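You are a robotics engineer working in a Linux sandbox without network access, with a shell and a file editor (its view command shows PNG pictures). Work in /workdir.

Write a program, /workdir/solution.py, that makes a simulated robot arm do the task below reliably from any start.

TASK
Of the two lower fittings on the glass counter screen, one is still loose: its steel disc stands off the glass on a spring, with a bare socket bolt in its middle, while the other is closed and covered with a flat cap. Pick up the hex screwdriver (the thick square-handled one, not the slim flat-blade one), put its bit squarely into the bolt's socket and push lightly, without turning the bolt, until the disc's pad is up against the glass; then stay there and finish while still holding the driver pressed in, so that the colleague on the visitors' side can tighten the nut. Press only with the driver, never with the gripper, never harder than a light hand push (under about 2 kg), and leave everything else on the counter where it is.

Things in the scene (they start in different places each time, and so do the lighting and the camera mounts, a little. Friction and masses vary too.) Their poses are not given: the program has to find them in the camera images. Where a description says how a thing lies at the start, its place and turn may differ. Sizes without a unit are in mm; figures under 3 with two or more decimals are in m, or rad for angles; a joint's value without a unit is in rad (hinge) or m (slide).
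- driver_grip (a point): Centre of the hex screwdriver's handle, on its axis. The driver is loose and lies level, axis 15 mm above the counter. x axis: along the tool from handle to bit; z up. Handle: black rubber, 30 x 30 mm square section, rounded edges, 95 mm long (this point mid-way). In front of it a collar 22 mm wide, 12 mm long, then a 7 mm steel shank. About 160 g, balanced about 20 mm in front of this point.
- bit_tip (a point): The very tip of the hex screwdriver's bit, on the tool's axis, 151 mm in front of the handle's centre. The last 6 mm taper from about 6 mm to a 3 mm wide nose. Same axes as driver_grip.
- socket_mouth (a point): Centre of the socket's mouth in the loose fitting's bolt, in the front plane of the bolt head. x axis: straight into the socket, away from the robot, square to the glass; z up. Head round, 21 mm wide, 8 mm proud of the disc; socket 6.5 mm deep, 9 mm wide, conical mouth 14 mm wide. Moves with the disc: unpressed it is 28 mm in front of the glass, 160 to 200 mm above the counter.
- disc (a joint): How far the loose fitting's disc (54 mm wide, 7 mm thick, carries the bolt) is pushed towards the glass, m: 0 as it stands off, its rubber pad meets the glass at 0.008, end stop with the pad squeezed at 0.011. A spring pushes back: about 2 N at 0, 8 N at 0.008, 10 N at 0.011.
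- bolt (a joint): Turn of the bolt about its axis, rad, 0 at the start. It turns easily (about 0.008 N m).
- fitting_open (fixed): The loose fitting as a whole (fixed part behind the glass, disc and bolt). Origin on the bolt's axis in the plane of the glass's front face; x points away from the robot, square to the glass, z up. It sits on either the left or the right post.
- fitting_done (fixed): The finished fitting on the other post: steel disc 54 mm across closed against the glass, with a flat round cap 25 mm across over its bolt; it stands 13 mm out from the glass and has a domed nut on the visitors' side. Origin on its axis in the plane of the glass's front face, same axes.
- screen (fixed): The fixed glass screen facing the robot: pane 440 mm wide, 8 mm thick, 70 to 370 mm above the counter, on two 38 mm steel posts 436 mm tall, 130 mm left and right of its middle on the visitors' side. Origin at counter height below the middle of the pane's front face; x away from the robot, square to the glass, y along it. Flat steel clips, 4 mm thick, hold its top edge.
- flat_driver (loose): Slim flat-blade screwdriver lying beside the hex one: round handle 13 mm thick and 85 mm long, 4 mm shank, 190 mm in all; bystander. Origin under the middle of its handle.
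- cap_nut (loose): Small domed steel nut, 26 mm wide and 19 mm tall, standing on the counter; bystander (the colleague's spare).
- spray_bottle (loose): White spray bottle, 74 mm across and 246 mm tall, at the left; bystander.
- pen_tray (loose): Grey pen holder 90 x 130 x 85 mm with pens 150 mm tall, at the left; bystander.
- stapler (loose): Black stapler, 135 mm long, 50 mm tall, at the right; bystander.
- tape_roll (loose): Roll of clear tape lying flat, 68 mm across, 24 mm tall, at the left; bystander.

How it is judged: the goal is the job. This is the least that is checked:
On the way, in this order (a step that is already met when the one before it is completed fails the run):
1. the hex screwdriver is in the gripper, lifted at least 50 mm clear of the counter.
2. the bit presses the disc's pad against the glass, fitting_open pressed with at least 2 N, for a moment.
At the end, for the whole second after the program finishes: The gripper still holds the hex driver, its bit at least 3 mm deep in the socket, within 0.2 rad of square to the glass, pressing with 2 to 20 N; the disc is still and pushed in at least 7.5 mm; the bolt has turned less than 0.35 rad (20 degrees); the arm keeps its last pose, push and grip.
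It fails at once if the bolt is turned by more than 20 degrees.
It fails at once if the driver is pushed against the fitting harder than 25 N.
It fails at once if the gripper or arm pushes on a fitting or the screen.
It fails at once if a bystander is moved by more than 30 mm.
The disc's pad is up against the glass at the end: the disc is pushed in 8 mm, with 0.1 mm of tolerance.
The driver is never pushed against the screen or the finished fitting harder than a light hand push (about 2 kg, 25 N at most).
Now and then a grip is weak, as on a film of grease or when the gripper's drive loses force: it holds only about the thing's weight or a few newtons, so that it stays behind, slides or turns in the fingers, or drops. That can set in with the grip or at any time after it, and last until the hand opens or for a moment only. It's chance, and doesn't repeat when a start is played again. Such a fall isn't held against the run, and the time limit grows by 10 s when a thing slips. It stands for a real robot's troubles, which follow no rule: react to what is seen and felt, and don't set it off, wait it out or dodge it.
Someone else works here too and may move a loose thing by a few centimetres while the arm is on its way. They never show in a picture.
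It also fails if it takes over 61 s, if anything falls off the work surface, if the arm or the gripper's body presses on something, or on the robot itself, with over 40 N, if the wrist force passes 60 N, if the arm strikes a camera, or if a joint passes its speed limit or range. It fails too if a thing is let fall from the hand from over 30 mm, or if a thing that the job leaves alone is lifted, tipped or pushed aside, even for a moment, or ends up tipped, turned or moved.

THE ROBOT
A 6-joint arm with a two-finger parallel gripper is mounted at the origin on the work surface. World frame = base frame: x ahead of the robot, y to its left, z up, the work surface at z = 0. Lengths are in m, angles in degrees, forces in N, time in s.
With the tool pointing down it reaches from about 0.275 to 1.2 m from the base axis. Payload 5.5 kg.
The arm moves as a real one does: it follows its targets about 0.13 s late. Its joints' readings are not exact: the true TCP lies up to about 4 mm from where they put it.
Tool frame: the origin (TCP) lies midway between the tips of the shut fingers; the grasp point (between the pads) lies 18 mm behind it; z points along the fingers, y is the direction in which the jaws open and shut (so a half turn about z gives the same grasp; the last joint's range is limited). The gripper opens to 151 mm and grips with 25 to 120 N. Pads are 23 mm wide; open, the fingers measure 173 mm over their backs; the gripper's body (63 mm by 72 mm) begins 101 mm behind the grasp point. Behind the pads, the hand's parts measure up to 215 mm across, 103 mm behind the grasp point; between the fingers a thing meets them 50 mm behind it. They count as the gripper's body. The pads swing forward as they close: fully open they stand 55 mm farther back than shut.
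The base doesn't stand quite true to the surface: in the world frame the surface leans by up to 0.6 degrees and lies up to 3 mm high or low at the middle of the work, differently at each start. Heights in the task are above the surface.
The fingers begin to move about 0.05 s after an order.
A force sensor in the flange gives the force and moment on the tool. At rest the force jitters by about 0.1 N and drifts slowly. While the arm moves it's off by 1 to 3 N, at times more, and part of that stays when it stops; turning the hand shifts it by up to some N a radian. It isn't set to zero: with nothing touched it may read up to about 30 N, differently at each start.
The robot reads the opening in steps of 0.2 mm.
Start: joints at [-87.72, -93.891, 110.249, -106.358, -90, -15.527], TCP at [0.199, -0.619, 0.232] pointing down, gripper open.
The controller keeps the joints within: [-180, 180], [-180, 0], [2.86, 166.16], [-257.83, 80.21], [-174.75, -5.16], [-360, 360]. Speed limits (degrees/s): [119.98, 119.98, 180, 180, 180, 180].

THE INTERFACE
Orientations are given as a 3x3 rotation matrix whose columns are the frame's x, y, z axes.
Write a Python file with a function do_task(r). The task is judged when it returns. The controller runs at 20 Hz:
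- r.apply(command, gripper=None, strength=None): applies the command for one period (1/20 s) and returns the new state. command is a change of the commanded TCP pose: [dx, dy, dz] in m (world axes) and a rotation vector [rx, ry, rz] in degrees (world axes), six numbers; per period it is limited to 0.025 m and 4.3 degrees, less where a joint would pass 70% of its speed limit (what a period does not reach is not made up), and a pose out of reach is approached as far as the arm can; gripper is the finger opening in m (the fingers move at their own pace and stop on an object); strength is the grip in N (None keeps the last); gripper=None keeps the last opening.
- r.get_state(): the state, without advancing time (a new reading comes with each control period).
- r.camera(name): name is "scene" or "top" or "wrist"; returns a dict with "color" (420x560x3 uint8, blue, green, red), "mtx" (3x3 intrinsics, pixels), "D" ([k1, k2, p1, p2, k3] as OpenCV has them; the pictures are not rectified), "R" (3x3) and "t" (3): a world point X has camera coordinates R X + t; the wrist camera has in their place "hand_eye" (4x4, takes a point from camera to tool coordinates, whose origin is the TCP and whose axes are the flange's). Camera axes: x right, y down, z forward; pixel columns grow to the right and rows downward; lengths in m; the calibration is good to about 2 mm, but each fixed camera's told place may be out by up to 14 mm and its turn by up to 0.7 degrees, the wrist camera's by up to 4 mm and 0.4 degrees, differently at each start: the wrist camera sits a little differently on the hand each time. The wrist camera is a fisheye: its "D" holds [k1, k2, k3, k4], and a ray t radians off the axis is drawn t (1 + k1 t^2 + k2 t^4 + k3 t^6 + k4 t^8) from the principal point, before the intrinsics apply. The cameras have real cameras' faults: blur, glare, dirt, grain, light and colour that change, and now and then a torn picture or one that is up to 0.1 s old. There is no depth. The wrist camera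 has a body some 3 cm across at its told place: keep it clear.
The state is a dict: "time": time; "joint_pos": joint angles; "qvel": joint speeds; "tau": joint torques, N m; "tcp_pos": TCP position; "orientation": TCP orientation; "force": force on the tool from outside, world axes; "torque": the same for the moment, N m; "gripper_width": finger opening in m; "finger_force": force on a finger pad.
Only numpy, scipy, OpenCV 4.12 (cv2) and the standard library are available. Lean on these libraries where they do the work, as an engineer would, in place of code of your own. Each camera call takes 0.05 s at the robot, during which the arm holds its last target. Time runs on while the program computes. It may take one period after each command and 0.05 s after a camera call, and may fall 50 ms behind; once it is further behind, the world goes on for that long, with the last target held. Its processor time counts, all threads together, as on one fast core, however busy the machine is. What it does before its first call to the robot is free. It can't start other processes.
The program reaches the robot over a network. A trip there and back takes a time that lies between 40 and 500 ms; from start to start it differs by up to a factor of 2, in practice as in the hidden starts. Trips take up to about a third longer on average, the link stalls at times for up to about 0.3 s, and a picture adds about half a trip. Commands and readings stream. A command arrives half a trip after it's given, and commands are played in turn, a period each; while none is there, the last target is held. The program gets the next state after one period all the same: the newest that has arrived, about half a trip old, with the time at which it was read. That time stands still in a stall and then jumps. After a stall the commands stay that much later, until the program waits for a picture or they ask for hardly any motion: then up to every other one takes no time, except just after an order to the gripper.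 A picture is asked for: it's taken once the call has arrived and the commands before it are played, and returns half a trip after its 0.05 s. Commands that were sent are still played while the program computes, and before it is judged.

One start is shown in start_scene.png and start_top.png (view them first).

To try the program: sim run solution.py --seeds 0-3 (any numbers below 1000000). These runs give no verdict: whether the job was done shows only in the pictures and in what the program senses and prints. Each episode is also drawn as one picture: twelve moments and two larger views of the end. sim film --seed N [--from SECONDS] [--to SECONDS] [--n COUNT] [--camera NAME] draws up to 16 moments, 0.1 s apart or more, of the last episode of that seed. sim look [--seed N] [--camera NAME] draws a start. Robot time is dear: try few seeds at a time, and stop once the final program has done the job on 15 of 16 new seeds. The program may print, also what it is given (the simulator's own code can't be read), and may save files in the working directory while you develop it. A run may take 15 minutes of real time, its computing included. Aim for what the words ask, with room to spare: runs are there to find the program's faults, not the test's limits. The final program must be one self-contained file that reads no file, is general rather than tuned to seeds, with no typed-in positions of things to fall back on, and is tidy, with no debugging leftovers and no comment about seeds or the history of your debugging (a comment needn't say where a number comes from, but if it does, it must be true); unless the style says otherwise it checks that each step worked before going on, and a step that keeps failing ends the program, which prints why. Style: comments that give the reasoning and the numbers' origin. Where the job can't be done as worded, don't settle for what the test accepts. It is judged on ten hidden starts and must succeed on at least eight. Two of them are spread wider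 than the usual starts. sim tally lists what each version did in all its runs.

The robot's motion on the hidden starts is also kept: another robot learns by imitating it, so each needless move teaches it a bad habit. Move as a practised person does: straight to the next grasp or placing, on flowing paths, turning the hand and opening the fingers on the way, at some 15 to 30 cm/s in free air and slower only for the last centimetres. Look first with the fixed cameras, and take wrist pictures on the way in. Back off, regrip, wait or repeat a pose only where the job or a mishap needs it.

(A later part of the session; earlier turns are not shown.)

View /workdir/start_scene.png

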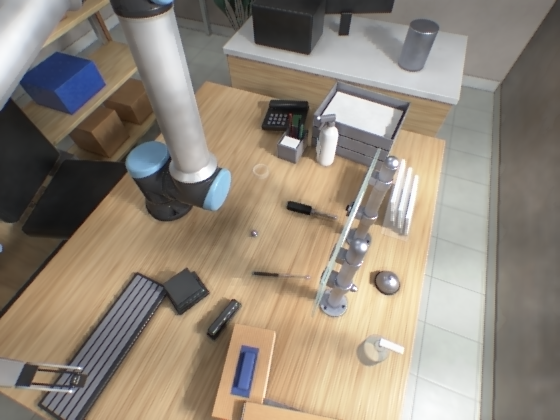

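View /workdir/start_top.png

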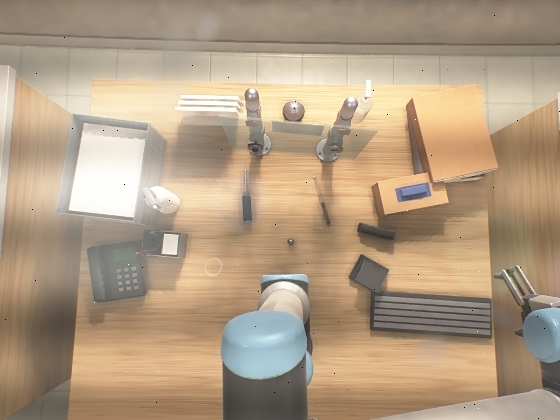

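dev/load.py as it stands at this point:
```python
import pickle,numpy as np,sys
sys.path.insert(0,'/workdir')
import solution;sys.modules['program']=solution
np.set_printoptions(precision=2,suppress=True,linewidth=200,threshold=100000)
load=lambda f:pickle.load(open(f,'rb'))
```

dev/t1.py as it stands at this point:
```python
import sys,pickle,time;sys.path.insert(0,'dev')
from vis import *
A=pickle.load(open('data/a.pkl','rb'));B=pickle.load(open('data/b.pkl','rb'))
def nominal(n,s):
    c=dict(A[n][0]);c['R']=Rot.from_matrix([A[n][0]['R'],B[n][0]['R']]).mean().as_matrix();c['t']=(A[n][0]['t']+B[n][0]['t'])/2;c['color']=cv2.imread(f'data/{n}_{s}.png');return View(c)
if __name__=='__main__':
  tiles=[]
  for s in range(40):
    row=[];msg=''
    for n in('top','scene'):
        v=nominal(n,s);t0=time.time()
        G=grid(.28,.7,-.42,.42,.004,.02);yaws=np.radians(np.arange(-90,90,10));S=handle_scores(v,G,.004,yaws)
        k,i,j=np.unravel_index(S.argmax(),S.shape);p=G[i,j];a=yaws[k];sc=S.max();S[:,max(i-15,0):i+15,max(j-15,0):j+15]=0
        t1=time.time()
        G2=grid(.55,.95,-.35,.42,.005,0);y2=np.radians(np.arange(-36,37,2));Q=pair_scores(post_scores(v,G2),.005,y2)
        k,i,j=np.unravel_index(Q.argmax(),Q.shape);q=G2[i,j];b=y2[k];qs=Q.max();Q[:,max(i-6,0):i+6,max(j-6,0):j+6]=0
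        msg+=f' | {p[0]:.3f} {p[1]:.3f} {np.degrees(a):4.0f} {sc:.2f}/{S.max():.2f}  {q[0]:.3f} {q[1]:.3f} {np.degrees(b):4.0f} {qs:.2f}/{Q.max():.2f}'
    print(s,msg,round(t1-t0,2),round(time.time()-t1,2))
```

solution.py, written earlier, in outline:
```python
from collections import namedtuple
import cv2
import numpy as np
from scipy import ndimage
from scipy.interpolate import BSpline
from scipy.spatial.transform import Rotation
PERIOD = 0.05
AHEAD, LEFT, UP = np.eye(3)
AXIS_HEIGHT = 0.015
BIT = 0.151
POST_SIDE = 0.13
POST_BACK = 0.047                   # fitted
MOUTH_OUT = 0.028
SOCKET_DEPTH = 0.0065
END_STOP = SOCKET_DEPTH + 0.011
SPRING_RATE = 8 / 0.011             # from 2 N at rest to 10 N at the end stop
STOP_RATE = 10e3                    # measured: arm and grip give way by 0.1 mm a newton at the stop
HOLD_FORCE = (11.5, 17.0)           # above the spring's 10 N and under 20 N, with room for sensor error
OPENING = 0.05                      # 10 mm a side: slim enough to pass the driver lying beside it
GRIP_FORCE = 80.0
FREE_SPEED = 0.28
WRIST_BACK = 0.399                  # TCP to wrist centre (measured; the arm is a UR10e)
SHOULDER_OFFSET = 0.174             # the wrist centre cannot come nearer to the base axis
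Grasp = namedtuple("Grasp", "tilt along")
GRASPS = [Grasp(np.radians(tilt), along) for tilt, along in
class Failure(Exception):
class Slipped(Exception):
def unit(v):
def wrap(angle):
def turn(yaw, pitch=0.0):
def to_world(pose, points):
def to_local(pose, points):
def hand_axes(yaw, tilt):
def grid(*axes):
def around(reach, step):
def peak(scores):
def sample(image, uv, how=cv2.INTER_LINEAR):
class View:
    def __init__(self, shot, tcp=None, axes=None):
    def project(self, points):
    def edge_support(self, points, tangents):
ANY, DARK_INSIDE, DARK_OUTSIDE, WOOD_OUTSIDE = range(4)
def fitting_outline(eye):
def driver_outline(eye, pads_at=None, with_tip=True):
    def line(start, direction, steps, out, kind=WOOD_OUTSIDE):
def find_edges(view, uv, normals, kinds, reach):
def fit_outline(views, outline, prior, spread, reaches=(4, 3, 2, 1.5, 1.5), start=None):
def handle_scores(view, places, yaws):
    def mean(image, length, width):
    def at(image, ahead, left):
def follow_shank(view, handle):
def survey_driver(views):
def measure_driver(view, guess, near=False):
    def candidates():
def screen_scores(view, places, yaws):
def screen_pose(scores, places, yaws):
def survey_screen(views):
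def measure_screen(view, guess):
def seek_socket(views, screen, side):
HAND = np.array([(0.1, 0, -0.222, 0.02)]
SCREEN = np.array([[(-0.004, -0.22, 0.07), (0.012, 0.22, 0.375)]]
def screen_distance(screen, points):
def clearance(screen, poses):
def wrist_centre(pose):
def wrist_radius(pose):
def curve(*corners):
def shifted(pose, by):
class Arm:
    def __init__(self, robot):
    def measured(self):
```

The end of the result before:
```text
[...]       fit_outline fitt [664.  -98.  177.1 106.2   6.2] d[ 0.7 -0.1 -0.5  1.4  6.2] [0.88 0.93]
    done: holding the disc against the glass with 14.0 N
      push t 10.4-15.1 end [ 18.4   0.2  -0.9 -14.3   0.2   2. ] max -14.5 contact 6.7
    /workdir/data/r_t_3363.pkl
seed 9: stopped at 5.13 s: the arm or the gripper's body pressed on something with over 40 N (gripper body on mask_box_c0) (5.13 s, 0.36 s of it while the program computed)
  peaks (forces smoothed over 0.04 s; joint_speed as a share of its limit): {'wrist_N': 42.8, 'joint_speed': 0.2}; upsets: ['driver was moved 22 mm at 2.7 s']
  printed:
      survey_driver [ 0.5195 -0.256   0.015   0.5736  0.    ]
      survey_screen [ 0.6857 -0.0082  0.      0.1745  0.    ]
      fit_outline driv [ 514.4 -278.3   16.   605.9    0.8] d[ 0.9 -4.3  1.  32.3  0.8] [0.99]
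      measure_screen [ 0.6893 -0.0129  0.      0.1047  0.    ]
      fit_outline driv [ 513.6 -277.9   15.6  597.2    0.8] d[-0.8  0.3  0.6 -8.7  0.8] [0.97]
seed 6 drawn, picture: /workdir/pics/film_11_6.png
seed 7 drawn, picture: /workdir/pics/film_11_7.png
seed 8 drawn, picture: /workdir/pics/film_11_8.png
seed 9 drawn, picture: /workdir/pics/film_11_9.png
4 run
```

```bash
cd /workdir; sim film --seed 9 --from 4.2 --to 5.1 --n 4 --camera wrist; sim look --seed 9 --camera top; ls data/*.pkl
```

View /workdir/pics/film_11_9.png

```text
picture: /workdir/pics/part_0_9.png
picture: /workdir/pics/look_206.png
data/a.pkl
data/b.pkl
data/p1_32816.pkl
data/p1_33347.pkl
data/p1_33603.pkl
data/r_e1_34426.pkl
data/r_e1_47217.pkl
data/r_t_13851.pkl
data/r_t_3363.pkl
data/r_t_33974.pkl
```

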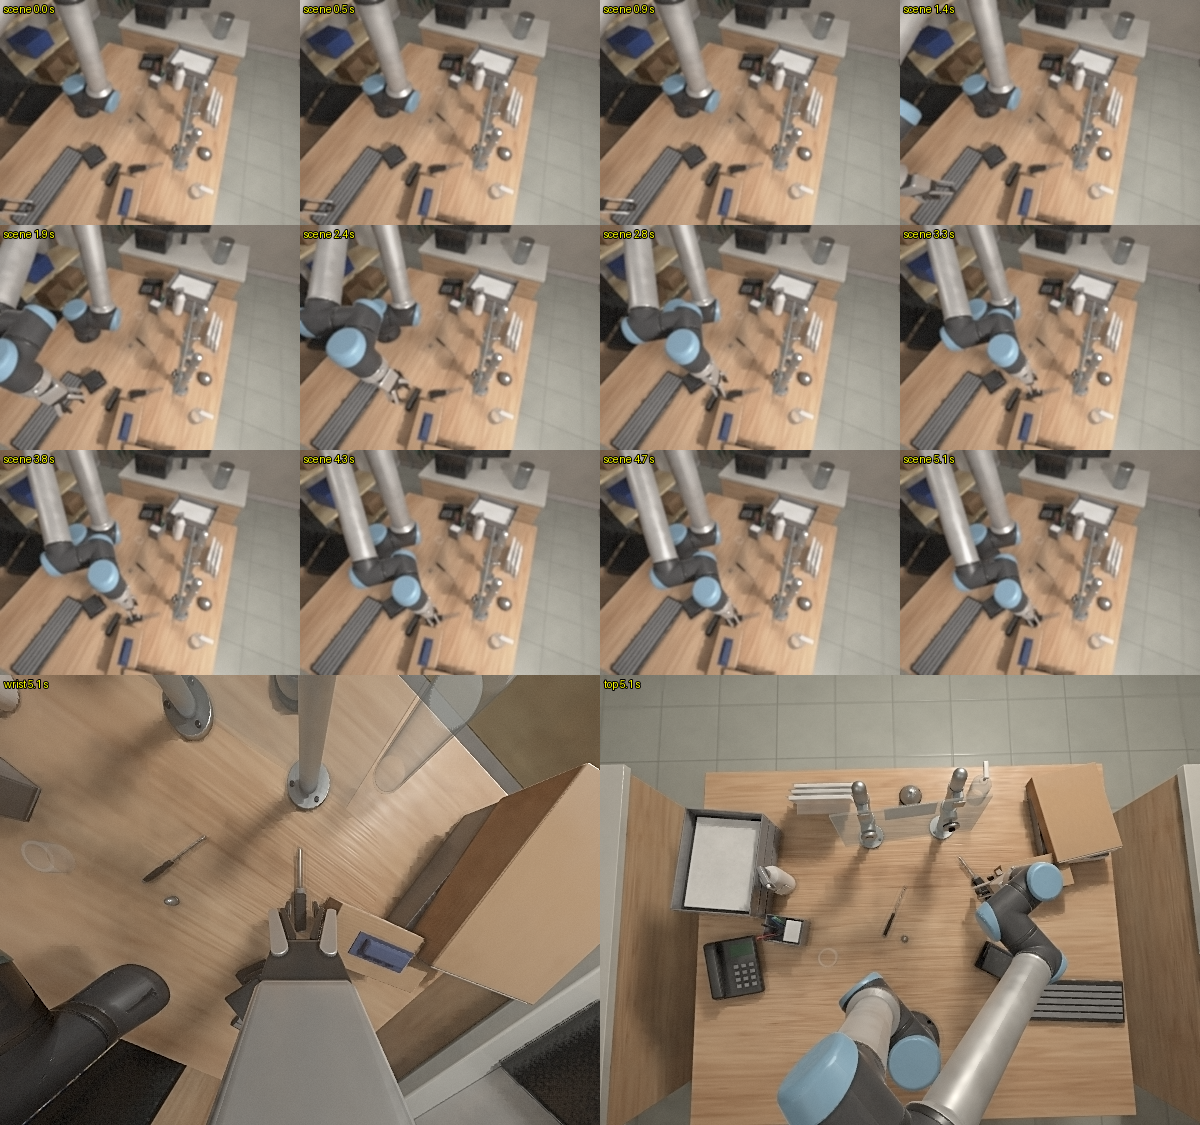

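```bash
cd /workdir; cat > dev/t7.py <<'E'
from load import *
from solution import *
log,shots=load('data/p1_32816.pkl')
W=[View(s[2],s[3]['tcp_pos'],s[3]['orientation']) for s in shots if s[1]=='wrist']
from scipy.optimize import least_squares
def px(i,u,v): return np.array([(u-480*(i%4))/1.2+80,(v-504*(i//4))/1.2])
C={'nearleft':[(0,311,265),(1,815,272),(2,1311,285),(4,324,749),(5,874,778),(6,1349,766)],'farleft':[(0,305,197),(1,795,178),(2,1291,165),(4,309,657),(5,874,708),(6,1343,711)],'nearright':[(0,414,244),(1,922,238),(2,1426,235),(4,434,716),(5,945,772),(6,1415,765)],'botfarleft':[(0,291,200),(1,770,188),(2,1260,181),(4,286,676),(5,847,708),(6,1306,711)]}
for k,o in C.items():
    r=least_squares(lambda X:np.concatenate([W[i].project(X)-px(i,u,v) for i,u,v in o]),[.5,-.35,.05],loss='soft_l1');print(k,r.x*1e3,r.cost)
ims=[cv2.resize(cv2.imread(f'data/top_{s}.png')[140:270,320:470],None,fx=2,fy=2,interpolation=cv2.INTER_CUBIC) for s in range(100)]
import t1,vis
sel=[]
for s in range(100):
    v=t1.nominal('top',s);G=vis.grid(.28,.7,-.38,.42,.004,.02);yaws=np.radians(np.arange(-90,90,10));S=vis.handle_scores(v,G,.004,yaws)
    k,i,j=np.unravel_index(S.argmax(),S.shape);sel.append((G[i,j,1],G[i,j,0],np.degrees(yaws[k]),s,S.max()))
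sel=np.array(sorted(sel));print(sel[:18]);print(sel[-12:])
ims=[cv2.resize(cv2.imread(f'data/top_{int(s)}.png')[140:270,320:470],None,fx=2,fy=2,interpolation=cv2.INTER_CUBIC) for s in sel[:18,3]]+[cv2.resize(cv2.imread(f'data/top_{int(s)}.png')[150:280,110:260],None,fx=2,fy=2,interpolation=cv2.INTER_CUBIC) for s in sel[-12:,3]]
cv2.imwrite('pics/m.png',np.vstack([np.hstack(ims[i:i+6]) for i in range(0,30,6)]))
E
python3 dev/t7.py
```

View /workdir/pics/m.png

```text
nearleft [ 474.26 -333.13   99.86] 23.68766501225469
farleft [ 581.92 -322.69   88.12] 23.831858951805934
nearright [ 509.44 -545.29  102.44] 35.134343116248075
botfarleft [ 581.65 -317.06    6.62] 2.6673126069689386
[[ -0.36   0.37  80.     1.     0.56]
 [ -0.25   0.52  30.     9.     0.41]
 [ -0.24   0.4  -10.    92.     0.8 ]
 [ -0.22   0.48  30.    87.     0.69]
 [ -0.21   0.36   0.    17.     0.82]
 [ -0.2    0.45  30.    45.     0.86]
 [ -0.2    0.4   10.    53.     0.65]
 [ -0.2    0.42   0.     6.     0.91]
 [ -0.19   0.4   40.    49.     0.65]
 [ -0.19   0.37 -10.    75.     0.68]
 [ -0.19   0.46  20.    80.     0.7 ]
 [ -0.18   0.45 -20.    35.     0.71]
 [ -0.18   0.38   0.    94.     0.71]
 [ -0.18   0.39 -20.    31.     0.75]
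 [ -0.16   0.41   0.    44.     0.61]
 [ -0.15   0.48  30.    56.     0.81]
 [ -0.15   0.52 -40.    20.     0.62]
 [ -0.15   0.42   0.    61.     0.69]]
[[  0.23   0.41   0.    26.     0.83]
 [  0.23   0.42 -10.    40.     0.75]
 [  0.23   0.42  10.    76.     0.45]
 [  0.24   0.44  30.    91.     0.87]
 [  0.24   0.48  20.    89.     0.53]
 [  0.24   0.46  10.    42.     0.75]
 [  0.24   0.4    0.    68.     0.61]
 [  0.25   0.37   0.    32.     0.47]
 [  0.28   0.4   40.    21.     0.69]
 [  0.29   0.41   0.     0.     0.27]
 [  0.42   0.3   40.    39.     0.23]
 [  0.42   0.33  20.     4.     0.69]]
```

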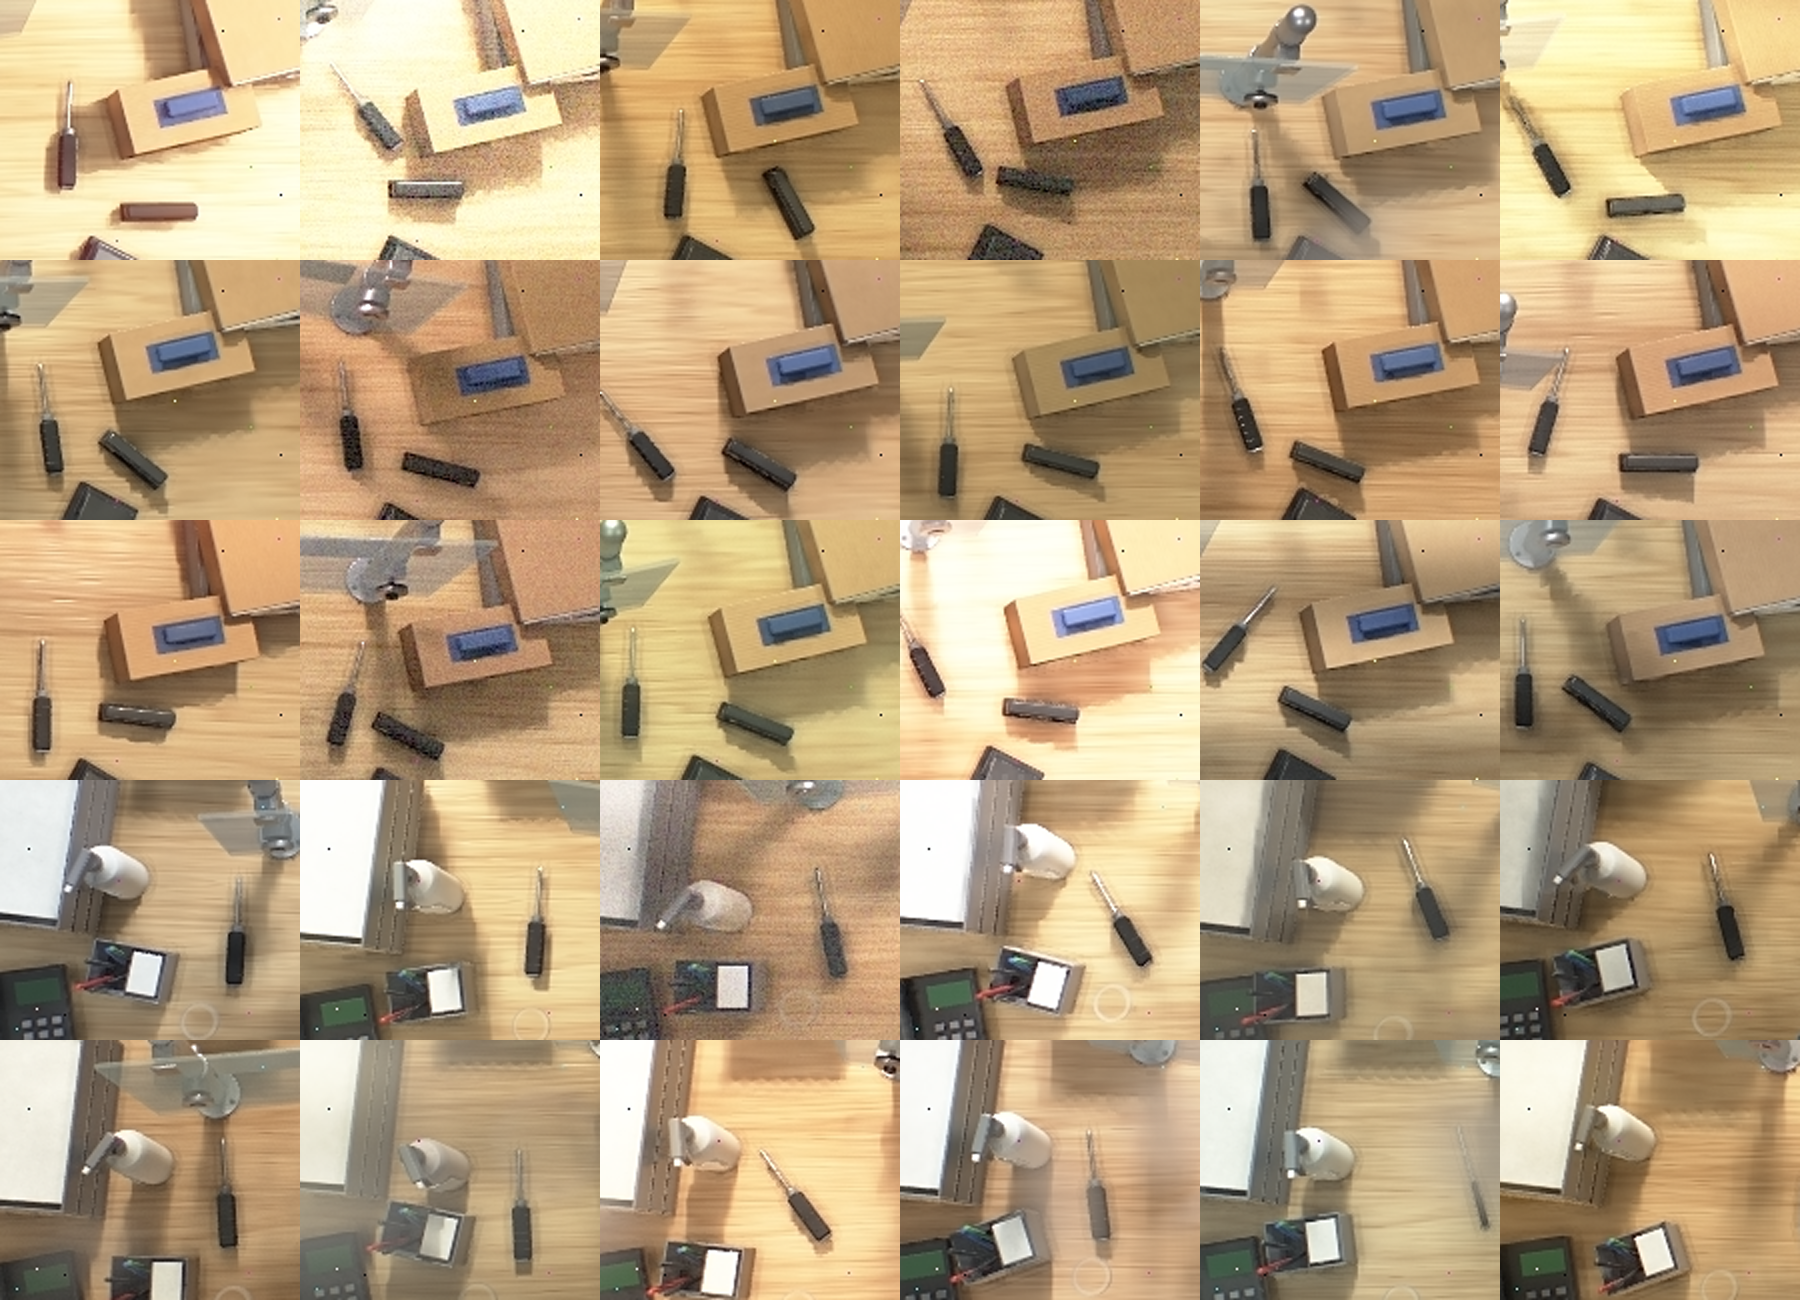

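```bash
cd /workdir; cat > dev/t8.py <<'E'
from load import *
from solution import *
import glob
V=[]
for f in ('32816','33347'):
    log,shots=load(f'data/p1_{f}.pkl');V+=[View(s[2],s[3]['tcp_pos'],s[3]['orientation']) for s in shots if s[1]=='wrist'][:2]
for f in sorted(glob.glob('data/r_t*')):
    log,shots,E=load(f);V+=[View(s[1],s[2]['tcp_pos'],s[2]['orientation']) for s in shots if s[0]=='wrist'][:2]
ims=[]
for v in V[:10]:
    G=grid(np.arange(.66,.36,-.001),np.arange(-.24,-.62,-.001),[.09])[:,:,0];uv=v.project(G)
    im=sample(v.shot['color'],uv);b=sample(v.log[...,0]-v.log[...,2],uv)
    cs,_=cv2.findContours((b>.1).astype('u1'),0,2)
    print([np.round([*r[0],*r[1],r[2]]) for r in map(cv2.minAreaRect,cs) if min(r[1])>25],b.max(),np.median(b))
    ims.append(np.vstack([im,cv2.cvtColor(np.clip(b*200+128,0,255).astype('u1'),8)]))
cv2.imwrite('pics/m.png',np.vstack([np.hstack(ims[:5]),np.hstack(ims[5:10])]))
E
python3 dev/t8.py
```

View /workdir/pics/m.png

```text
[array([197., 112.,  46., 113.,  79.])] 0.39581472 -0.4430784
[array([197., 112.,  47., 115.,  79.])] 0.42275137 -0.43892682
[array([200., 114.,  43., 115.,  79.])] 0.38796973 -0.475262
[array([200., 113.,  43., 123.,  79.])] 0.36097327 -0.46128243
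[array([203., 109.,  49., 119.,  79.])] 0.5926582 -0.35144538
[array([205., 110.,  49., 120.,  79.])] 0.6268309 -0.3492925
[array([210., 109.,  43., 122.,  79.])] 0.4080032 -0.33613542
[array([213., 112.,  44., 122.,  79.])] 0.40239578 -0.33540055
[array([202., 107.,  50., 129.,  78.])] 0.78825974 -0.27276152
[array([205., 109.,  51., 131.,  79.])] 0.7852172 -0.27288705
```

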